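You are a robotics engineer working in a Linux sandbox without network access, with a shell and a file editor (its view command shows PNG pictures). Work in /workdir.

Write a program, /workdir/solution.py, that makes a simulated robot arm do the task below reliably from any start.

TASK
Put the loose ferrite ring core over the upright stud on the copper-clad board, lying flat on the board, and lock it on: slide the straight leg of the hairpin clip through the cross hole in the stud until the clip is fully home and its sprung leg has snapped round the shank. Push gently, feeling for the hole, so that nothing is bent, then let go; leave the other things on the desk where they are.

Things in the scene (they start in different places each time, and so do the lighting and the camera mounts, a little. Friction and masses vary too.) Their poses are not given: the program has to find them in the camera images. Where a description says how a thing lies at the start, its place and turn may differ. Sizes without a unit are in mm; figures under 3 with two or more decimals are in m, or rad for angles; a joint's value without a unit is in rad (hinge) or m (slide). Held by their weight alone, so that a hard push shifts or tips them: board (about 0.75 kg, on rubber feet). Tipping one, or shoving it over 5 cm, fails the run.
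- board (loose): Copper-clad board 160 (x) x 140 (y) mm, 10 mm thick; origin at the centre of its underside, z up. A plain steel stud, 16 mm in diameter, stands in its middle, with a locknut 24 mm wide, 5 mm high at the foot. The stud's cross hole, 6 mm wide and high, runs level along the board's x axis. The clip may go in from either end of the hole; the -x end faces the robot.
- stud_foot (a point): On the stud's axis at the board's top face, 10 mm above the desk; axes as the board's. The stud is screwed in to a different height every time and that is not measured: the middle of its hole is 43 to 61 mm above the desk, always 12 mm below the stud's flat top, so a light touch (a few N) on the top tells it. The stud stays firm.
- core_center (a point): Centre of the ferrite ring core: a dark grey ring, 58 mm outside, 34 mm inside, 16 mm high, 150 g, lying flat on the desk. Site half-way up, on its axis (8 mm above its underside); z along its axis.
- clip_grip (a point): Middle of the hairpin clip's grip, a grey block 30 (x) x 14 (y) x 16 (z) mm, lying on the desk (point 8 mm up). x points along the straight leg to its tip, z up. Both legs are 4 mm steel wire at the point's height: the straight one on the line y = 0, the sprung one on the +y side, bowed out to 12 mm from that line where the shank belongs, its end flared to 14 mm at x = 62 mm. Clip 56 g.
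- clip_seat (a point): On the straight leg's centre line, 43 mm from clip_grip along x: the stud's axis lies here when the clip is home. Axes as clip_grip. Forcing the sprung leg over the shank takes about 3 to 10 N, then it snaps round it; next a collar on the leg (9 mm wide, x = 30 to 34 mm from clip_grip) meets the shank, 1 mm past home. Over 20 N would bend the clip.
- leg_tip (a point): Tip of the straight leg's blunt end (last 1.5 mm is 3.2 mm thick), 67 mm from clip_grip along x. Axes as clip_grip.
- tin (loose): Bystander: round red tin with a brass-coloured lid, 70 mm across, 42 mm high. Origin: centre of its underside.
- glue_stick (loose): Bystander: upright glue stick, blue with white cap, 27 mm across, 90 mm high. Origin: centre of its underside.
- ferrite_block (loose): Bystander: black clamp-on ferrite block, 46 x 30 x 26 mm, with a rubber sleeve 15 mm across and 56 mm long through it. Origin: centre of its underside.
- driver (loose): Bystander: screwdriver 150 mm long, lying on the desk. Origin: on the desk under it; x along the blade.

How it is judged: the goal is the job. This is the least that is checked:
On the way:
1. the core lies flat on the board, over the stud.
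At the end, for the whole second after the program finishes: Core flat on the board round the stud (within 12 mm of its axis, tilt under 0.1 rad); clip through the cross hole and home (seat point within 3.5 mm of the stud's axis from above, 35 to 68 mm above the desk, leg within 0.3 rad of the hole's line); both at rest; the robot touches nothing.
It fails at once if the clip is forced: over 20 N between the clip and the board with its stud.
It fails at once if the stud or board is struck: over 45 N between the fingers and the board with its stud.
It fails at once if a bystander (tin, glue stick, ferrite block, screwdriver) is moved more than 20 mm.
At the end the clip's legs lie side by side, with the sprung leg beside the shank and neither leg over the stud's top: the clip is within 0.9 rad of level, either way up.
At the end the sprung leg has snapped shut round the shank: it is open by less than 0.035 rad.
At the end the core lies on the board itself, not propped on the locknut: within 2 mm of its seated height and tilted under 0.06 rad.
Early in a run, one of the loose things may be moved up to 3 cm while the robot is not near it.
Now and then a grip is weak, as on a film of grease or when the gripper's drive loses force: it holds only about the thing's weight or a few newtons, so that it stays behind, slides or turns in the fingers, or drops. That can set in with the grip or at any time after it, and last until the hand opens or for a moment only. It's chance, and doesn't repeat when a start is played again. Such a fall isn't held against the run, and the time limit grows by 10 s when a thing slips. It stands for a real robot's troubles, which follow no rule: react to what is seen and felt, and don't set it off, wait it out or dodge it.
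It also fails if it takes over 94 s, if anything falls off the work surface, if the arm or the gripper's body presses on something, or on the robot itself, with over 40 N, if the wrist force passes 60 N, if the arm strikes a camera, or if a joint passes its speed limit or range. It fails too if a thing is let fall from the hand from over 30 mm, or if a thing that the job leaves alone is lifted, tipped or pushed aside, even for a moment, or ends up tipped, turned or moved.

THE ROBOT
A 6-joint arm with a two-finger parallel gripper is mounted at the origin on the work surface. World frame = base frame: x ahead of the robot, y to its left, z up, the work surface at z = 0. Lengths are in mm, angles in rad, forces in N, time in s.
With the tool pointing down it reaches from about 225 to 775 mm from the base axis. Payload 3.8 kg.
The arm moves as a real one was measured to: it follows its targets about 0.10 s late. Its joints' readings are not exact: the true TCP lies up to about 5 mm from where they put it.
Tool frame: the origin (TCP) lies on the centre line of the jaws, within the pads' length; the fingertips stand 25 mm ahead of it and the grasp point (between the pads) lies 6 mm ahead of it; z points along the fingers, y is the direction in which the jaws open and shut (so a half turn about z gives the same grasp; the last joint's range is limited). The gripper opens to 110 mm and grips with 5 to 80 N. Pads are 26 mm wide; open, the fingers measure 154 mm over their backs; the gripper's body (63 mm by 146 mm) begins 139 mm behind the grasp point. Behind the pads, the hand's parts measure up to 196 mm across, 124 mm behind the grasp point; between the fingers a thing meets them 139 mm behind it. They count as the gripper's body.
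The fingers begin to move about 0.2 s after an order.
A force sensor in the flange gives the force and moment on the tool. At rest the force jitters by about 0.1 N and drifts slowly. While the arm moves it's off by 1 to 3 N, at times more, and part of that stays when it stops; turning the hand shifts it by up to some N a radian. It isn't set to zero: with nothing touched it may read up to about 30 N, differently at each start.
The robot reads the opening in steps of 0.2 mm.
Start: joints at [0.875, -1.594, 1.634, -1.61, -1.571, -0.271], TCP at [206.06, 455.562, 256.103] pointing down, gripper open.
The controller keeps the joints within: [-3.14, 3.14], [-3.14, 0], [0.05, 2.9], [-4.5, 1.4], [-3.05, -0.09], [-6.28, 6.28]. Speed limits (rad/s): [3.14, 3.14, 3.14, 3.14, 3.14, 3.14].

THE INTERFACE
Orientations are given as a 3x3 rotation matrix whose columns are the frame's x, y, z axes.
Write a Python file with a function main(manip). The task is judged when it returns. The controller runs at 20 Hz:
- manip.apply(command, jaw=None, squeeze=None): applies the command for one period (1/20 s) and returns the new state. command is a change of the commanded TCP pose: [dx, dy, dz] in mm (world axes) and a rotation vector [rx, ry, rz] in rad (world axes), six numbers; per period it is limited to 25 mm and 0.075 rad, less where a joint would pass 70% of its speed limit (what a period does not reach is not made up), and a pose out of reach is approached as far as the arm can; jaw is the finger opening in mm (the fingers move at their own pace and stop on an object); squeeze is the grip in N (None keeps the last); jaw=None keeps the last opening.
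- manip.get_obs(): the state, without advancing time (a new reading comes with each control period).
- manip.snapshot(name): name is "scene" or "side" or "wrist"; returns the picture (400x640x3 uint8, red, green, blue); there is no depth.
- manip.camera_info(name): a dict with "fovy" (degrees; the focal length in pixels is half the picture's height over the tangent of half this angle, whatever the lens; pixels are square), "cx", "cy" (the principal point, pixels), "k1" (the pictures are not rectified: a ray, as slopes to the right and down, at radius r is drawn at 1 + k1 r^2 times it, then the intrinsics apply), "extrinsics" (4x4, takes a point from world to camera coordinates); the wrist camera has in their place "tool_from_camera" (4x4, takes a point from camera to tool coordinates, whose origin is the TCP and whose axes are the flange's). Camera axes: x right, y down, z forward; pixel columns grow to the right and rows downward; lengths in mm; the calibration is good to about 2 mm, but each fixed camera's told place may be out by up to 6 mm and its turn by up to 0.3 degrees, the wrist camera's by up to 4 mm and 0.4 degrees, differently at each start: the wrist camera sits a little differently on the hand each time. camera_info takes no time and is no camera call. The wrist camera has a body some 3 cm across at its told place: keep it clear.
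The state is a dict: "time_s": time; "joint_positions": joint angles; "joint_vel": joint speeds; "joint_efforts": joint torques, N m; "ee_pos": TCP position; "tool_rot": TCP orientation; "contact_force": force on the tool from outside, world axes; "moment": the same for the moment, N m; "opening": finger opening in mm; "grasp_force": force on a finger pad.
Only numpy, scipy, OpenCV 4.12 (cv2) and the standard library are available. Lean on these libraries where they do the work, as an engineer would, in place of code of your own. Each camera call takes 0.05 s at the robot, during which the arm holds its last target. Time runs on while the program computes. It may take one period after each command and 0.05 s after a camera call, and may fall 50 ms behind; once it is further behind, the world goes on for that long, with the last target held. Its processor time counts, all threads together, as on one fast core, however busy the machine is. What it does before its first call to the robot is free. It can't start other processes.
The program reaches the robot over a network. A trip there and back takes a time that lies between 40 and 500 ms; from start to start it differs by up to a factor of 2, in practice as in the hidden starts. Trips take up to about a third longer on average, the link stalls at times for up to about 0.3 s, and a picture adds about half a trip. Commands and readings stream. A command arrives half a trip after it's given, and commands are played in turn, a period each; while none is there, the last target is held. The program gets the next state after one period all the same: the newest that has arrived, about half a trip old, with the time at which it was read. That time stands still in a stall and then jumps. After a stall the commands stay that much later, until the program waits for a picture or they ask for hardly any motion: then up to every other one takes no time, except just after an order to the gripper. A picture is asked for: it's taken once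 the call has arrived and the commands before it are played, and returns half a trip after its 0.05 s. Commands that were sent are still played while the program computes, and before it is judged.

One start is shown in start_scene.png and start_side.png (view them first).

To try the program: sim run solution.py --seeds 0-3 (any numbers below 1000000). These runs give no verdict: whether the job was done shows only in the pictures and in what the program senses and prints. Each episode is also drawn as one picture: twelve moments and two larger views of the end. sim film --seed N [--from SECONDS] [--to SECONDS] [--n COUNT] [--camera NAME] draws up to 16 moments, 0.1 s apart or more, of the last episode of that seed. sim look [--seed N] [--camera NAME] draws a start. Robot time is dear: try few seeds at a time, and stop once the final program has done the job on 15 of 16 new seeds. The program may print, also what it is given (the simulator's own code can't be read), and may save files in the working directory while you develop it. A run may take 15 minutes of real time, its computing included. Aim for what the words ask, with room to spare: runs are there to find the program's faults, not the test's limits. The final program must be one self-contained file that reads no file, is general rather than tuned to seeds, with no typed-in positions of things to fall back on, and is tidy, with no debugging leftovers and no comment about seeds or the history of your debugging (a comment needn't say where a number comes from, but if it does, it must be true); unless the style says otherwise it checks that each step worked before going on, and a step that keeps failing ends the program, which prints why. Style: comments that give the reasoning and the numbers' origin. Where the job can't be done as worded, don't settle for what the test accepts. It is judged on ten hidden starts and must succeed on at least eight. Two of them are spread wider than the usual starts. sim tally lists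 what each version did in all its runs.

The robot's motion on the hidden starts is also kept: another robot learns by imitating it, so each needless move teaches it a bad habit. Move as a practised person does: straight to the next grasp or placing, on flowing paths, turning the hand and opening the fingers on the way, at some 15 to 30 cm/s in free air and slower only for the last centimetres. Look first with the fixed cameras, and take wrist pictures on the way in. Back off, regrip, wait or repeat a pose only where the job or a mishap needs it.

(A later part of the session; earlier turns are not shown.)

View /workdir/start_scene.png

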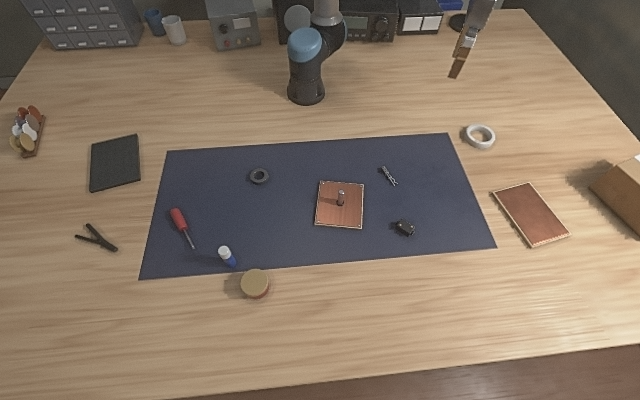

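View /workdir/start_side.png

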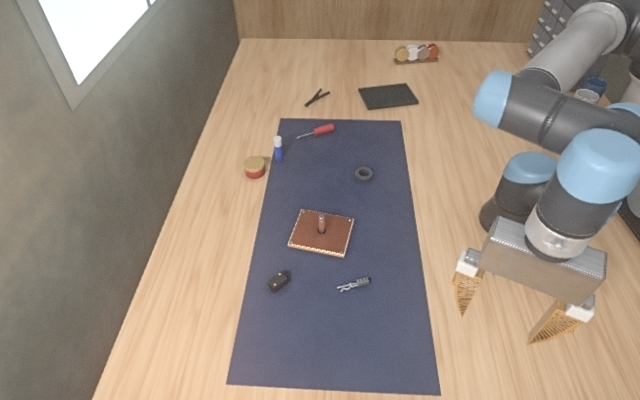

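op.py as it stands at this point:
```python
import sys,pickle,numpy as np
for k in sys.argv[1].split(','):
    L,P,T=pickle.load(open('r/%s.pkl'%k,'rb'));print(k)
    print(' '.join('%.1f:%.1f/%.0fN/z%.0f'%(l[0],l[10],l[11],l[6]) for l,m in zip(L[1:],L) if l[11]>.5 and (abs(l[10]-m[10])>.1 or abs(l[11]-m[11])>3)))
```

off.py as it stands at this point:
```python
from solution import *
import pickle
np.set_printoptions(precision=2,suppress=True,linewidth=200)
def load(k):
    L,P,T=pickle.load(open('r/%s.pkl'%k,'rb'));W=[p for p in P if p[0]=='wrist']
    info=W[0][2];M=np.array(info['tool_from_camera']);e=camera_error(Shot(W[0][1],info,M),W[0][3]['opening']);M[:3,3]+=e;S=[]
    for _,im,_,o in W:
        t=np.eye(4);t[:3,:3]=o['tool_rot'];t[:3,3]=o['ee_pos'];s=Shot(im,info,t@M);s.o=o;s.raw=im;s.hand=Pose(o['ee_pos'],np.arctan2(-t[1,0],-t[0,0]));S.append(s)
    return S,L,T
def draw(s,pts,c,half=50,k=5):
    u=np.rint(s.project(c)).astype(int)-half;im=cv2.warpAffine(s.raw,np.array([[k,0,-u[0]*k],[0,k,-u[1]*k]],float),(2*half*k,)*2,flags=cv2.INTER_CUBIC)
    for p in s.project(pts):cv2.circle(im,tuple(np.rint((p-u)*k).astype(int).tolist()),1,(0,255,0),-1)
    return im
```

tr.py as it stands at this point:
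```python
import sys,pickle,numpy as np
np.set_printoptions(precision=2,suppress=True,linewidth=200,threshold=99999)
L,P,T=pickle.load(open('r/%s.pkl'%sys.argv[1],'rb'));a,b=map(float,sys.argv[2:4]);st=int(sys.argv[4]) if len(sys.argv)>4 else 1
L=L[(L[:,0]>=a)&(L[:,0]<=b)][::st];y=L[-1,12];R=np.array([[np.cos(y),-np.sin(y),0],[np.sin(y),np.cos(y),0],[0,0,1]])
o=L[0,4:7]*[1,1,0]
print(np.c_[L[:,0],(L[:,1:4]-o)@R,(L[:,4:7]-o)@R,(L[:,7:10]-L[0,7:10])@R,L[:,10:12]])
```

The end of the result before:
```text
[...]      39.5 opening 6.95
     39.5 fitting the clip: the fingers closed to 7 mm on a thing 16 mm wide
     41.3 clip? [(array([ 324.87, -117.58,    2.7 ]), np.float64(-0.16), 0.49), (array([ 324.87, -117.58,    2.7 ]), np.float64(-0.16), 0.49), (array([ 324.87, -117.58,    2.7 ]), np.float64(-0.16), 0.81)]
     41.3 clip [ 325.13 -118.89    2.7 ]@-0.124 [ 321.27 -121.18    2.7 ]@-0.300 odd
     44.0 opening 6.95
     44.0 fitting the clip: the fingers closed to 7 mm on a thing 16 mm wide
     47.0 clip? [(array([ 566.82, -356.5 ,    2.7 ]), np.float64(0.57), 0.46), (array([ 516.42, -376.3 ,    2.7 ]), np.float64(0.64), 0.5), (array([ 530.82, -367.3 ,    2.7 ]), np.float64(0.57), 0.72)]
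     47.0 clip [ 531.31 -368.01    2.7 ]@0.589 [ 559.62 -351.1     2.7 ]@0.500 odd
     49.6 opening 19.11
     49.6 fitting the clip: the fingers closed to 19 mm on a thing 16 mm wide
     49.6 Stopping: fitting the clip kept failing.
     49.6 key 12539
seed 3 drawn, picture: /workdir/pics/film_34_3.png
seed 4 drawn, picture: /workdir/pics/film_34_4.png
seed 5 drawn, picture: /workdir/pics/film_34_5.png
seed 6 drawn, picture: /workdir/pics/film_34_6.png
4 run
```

```bash
cd /workdir; sim film --seed 6 --from 19 --to 28 --n 12 --camera scene; python3 op.py 12539; python3 -c "
from off import *
S,L,T=load('9323');S2,L,T=load('12539')
c=lambda s:cv2.resize(s.raw[40:320,160:440],None,fx=2,fy=2,interpolation=cv2.INTER_CUBIC)
cv2.imwrite('pics/m.png',np.vstack([np.hstack([c(S[i]) for i in (1,5,7)]),np.hstack([c(S2[i]) for i in (4,6,-1)])])[...,::-1])"; python3 tr.py 8735 17 21 2
```

View /workdir/pics/m.png

```text
picture: /workdir/pics/part_1_6.png
12539
3.9:59.1/2N/z29 3.9:55.4/25N/z29 9.1:56.2/2N/z51 11.8:13.3/4N/z31 11.9:11.2/60N/z31 12.0:9.8/61N/z31 12.1:12.4/10N/z31 12.1:13.5/3N/z31 12.2:13.7/3N/z31 12.3:13.5/2N/z34 12.3:13.3/2N/z38 12.4:11.0/1N/z43 19.7:13.3/3N/z34 19.7:7.7/60N/z34 19.8:7.5/60N/z34 25.8:7.3/60N/z23 25.9:10.6/13N/z23 31.7:13.3/17N/z34 31.8:7.5/60N/z34 31.8:7.1/60N/z34 31.9:6.9/60N/z34 32.3:10.2/16N/z40 39.4:13.3/17N/z34 39.4:7.5/60N/z34 39.5:7.1/60N/z34 39.5:6.9/60N/z34 39.9:10.2/16N/z41 43.8:13.3/17N/z34 43.9:7.5/60N/z34 43.9:7.1/60N/z34 44.0:6.9/60N/z34 49.4:27.0/1N/z34 49.5:19.1/59N/z34
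[[17.    1.14 -0.02 67.02  0.    0.   66.96  0.    0.    0.   11.39 60.  ]
 [17.1   2.74 -0.02 67.02  0.76 -0.01 66.97  0.38 -0.08  0.02 11.39 60.  ]
 [17.2   4.34 -0.02 67.02  1.78 -0.01 66.98  0.61  0.35  0.02 11.39 60.  ]
 [17.3   5.94 -0.03 67.02  3.29 -0.02 66.97  0.43 -0.36 -0.2  11.39 60.  ]
 [17.4   7.54 -0.03 67.02  4.89 -0.02 66.97 -0.37  0.02 -0.26 11.39 60.  ]
 [17.5   9.14 -0.04 67.02  6.51 -0.03 66.99  0.07 -0.34 -0.53 11.39 60.  ]
 [17.6  10.14 -0.04 67.02  8.1  -0.04 66.97  0.4  -0.13 -0.13 11.39 60.  ]
 [17.7  11.14 -0.04 67.02  9.43 -0.03 66.97  0.77 -0.02 -0.06 11.39 60.  ]
 [17.8  12.14 -0.04 67.02 10.48 -0.05 66.97  0.38 -0.11  0.13 11.39 60.  ]
 [17.9  13.14 -0.04 67.02 11.47 -0.02 66.97  0.1  -0.28 -0.25 11.39 60.  ]
 [18.   14.14 -0.04 67.02 12.43  0.01 66.94 -0.04  0.3  -0.06 11.39 60.  ]
 [18.1  15.14 -0.04 67.02 13.31  0.09 66.88 -1.66  0.78 -0.09 11.39 60.  ]
 [18.2  16.14 -0.04 67.02 14.29  0.19 66.85 -0.38  0.58  0.05 11.39 60.01]
 [18.3  17.14 -0.04 67.02 15.26  0.25 66.83 -1.06  1.68  0.08 11.39 60.01]
 [18.4  18.14 -0.04 67.02 16.16  0.32 66.78 -1.61  1.67 -0.17 11.39 60.01]
 [18.5  19.14 -0.04 67.02 17.31  0.39 66.84  0.19  2.11 -0.19 11.39 60.01]
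 [18.6  20.14 -0.04 67.02 18.2   0.39 66.81 -1.73  2.38 -0.32 11.39 60.01]
 [18.7  20.84 -0.04 67.72 19.07  0.26 66.73 -2.72  1.78 -0.55 11.39 60.01]
 [18.8  21.24 -0.04 67.72 19.91  0.17 66.84 -2.71  0.9  -0.87 11.39 60.01]
 [18.9  21.64 -0.04 66.31 20.52  0.09 67.45 -2.5   0.46 -0.71 11.39 60.  ]
 [19.   22.04 -0.04 66.31 20.97  0.06 66.85 -3.02  0.34  0.29 11.39 60.  ]
 [19.1  22.44 -0.04 67.72 21.36  0.08 66.04 -2.6   0.31 -0.02 11.39 60.  ]
 [19.2  22.84 -0.04 67.72 21.69  0.1  66.6  -2.09  0.1  -1.14 11.39 60.  ]
 [19.3  23.24 -0.04 66.31 22.34  0.08 67.55 -1.05  0.52  0.57 11.39 60.  ]
 [19.4  23.64 -0.04 66.31 22.91  0.09 67.04 -0.54 -0.19  0.55 11.39 60.  ]
 [19.5  24.64 -0.04 67.02 23.29  0.08 66.21 -0.25 -0.08 -0.12 11.39 60.  ]
 [19.6  25.64 -0.04 67.02 23.95  0.08 66.67  0.21 -0.04 -0.43 11.39 60.  ]
 [19.7  26.64 -0.04 67.02 25.08  0.05 66.98  1.98  0.49  0.09 11.39 60.  ]
 [19.8  27.64 -0.04 67.02 26.09  0.02 67.03  0.89 -0.06 -0.04 11.39 60.  ]
 [19.9  28.64 -0.04 67.02 26.95  0.01 66.96  0.51  0.32  0.31 11.39 60.  ]
 [20.   29.64 -0.04 67.02 28.03 -0.01 67.    0.71  0.64  0.54 11.39 60.  ]
 [20.1  30.14 -0.04 67.02 29.   -0.04 66.98  0.03 -0.51 -0.54 11.39 60.  ]
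 [20.37 31.14 -0.04 67.02 30.12 -0.08 66.97 -0.34 -0.79  0.08 11.39 60.  ]
 [20.47 32.14 -0.04 67.02 30.54 -0.07 66.97 -0.34 -0.87 -0.45 11.39 60.  ]
 [20.73 32.9  -0.04 67.02 32.29 -0.08 66.95 -0.5  -0.79 -0.02 11.39 60.  ]
 [20.83 33.8  -0.04 67.02 32.41 -0.07 66.93 -0.98 -0.8  -0.14 11.39 60.  ]]
```

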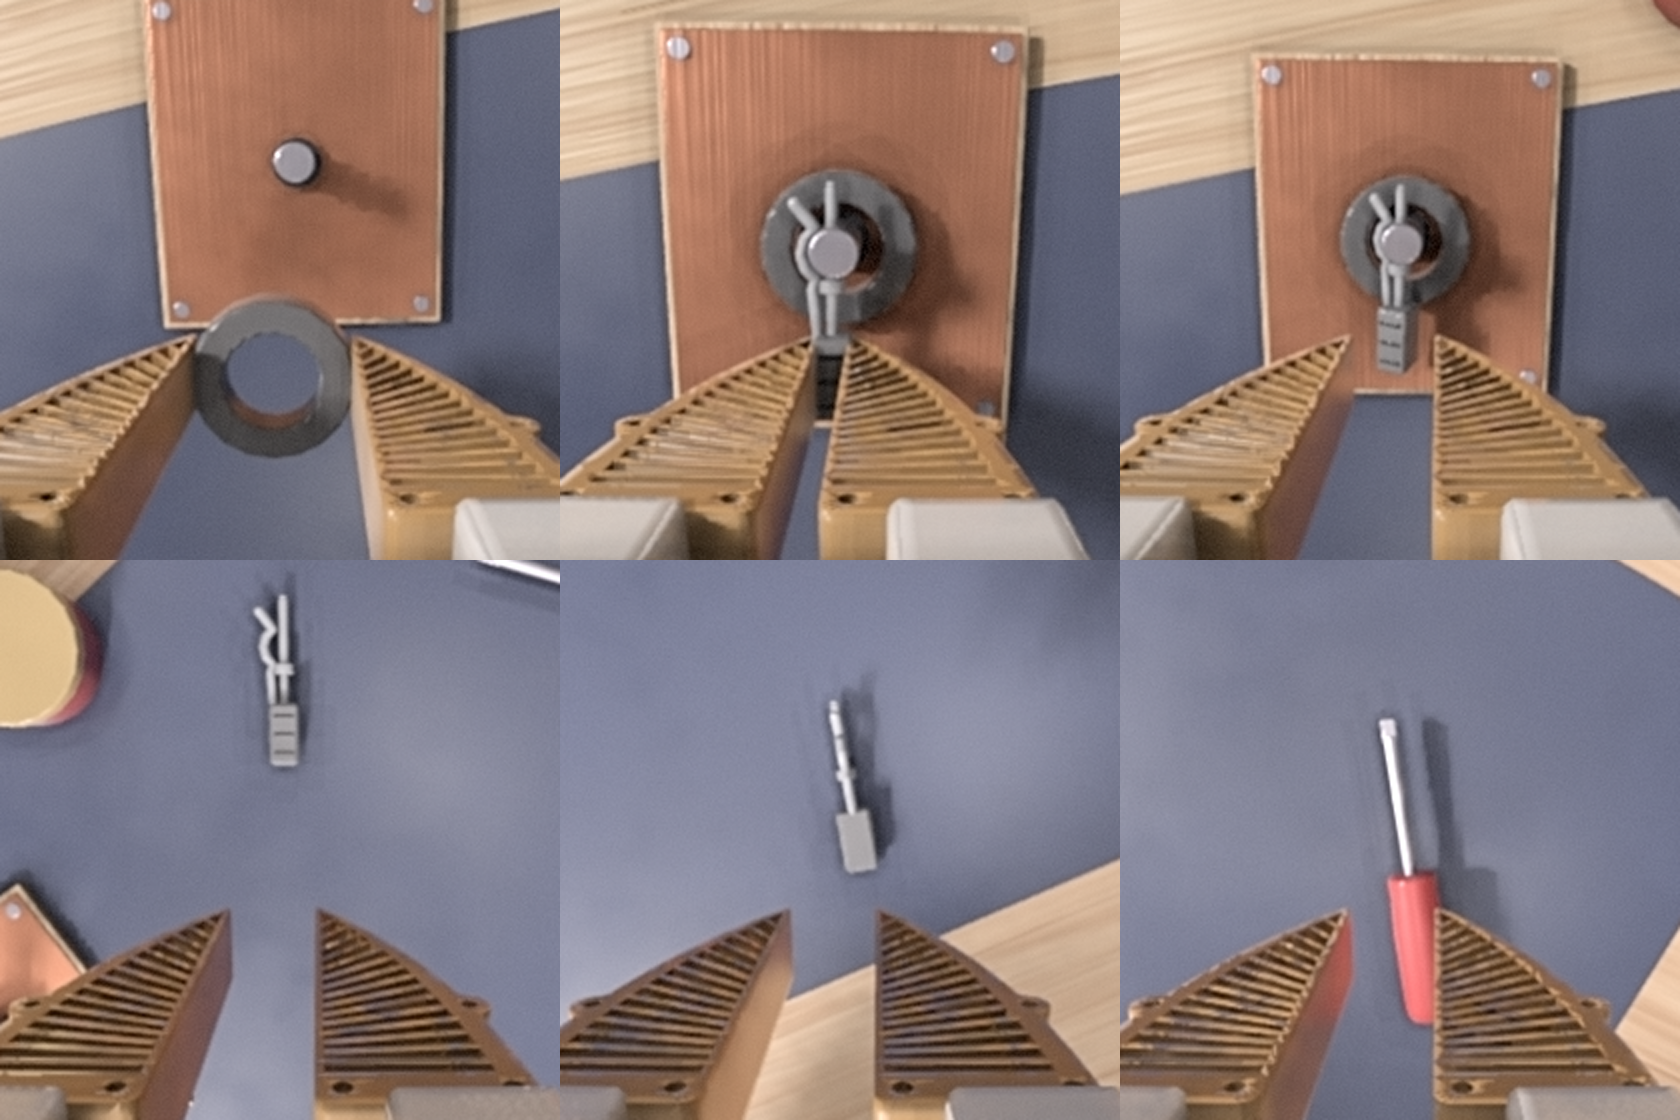

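View /workdir/pics/part_1_6.png

```bash
cd /workdir; python3 -c "
from off import *
for k,b in (('11525',Pose(np.array([598.57,70.41,3.11]),-.355)),('8735',Pose(np.array([567.22,89.45,1.95]),.093))):
    S,L,T=load(k);s=S[4];b=refine(s,BOARD,b,warm_edge,(1,1,2,.01));print(b)
    for ax,sg in ((0,1),(0,-1),(1,1),(1,-1)):
        t=np.arange(-6,3,.5);u=np.linspace(25,55,20);P=np.zeros((len(t),20,3));P[...,2]=10;P[...,ax]=sg*(BOARD_HALF[ax]+t[:,None]);P[...,1-ax]=u
        print(ax,sg,s.colours(b.world(P)).mean(1)[:,1].astype(int))
print(t)"
```

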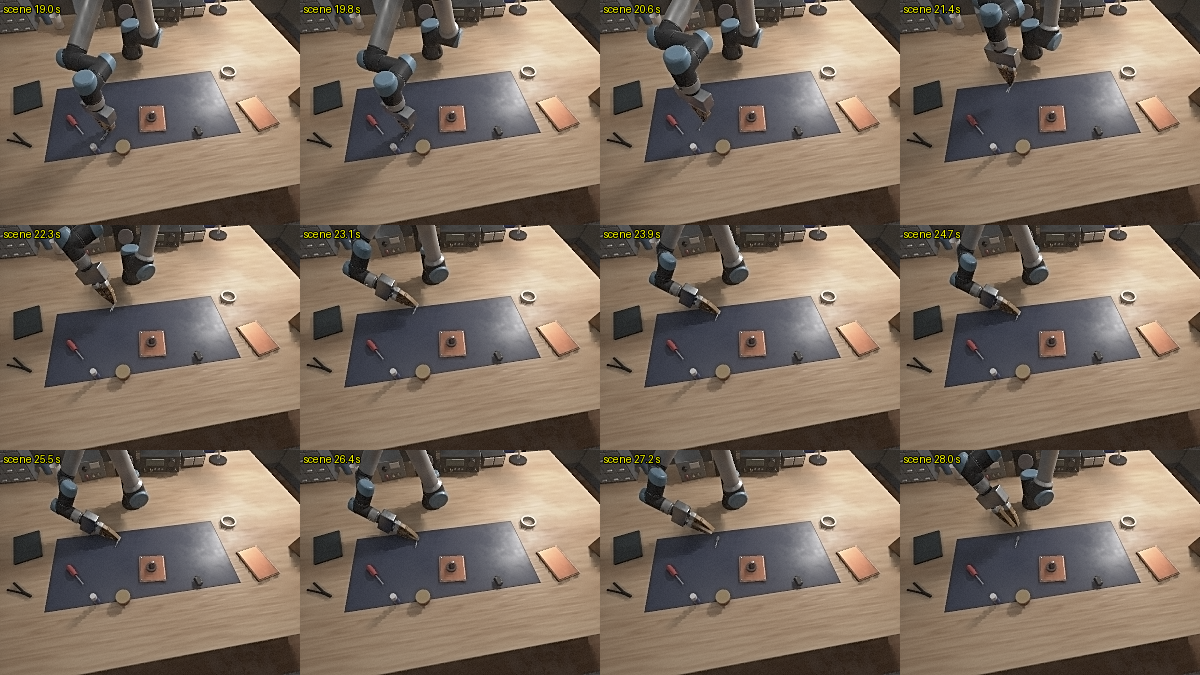

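```text
Pose(pos=array([598.59,  70.41,   2.78]), yaw=np.float64(-0.35473236004543507))
0 1 [132 132 132 131 130 133 143 165 187 201 196 179 142 106  80  77  82  89]
0 -1 [154 154 155 157 164 174 186 200 207 212 199 184 154 126 108  95  95  96]
1 1 [143 144 145 147 153 164 180 198 212 219 216 199 168 133 105  90  88  91]
1 -1 [137 137 137 135 131 125 119 116 119 123 124 116 100  81  66  58  57  59]
Pose(pos=array([567.23,  89.51,   1.3 ]), yaw=np.float64(0.09404566416299073))
0 1 [159 159 159 158 158 161 170 186 202 211 207 189 159 127 106  98  99 102]
0 -1 [149 150 150 150 150 151 155 162 168 174 167 158 138 119 107  99  98  99]
1 1 [182 184 185 186 190 196 204 210 215 218 214 199 171 140 118 108 108 111]
1 -1 [147 148 148 149 148 146 143 142 144 147 146 137 117  92  71  59  56  57]
[-6.  -5.5 -5.  -4.5 -4.  -3.5 -3.  -2.5 -2.  -1.5 -1.  -0.5  0.   0.5  1.   1.5  2.   2.5]
```

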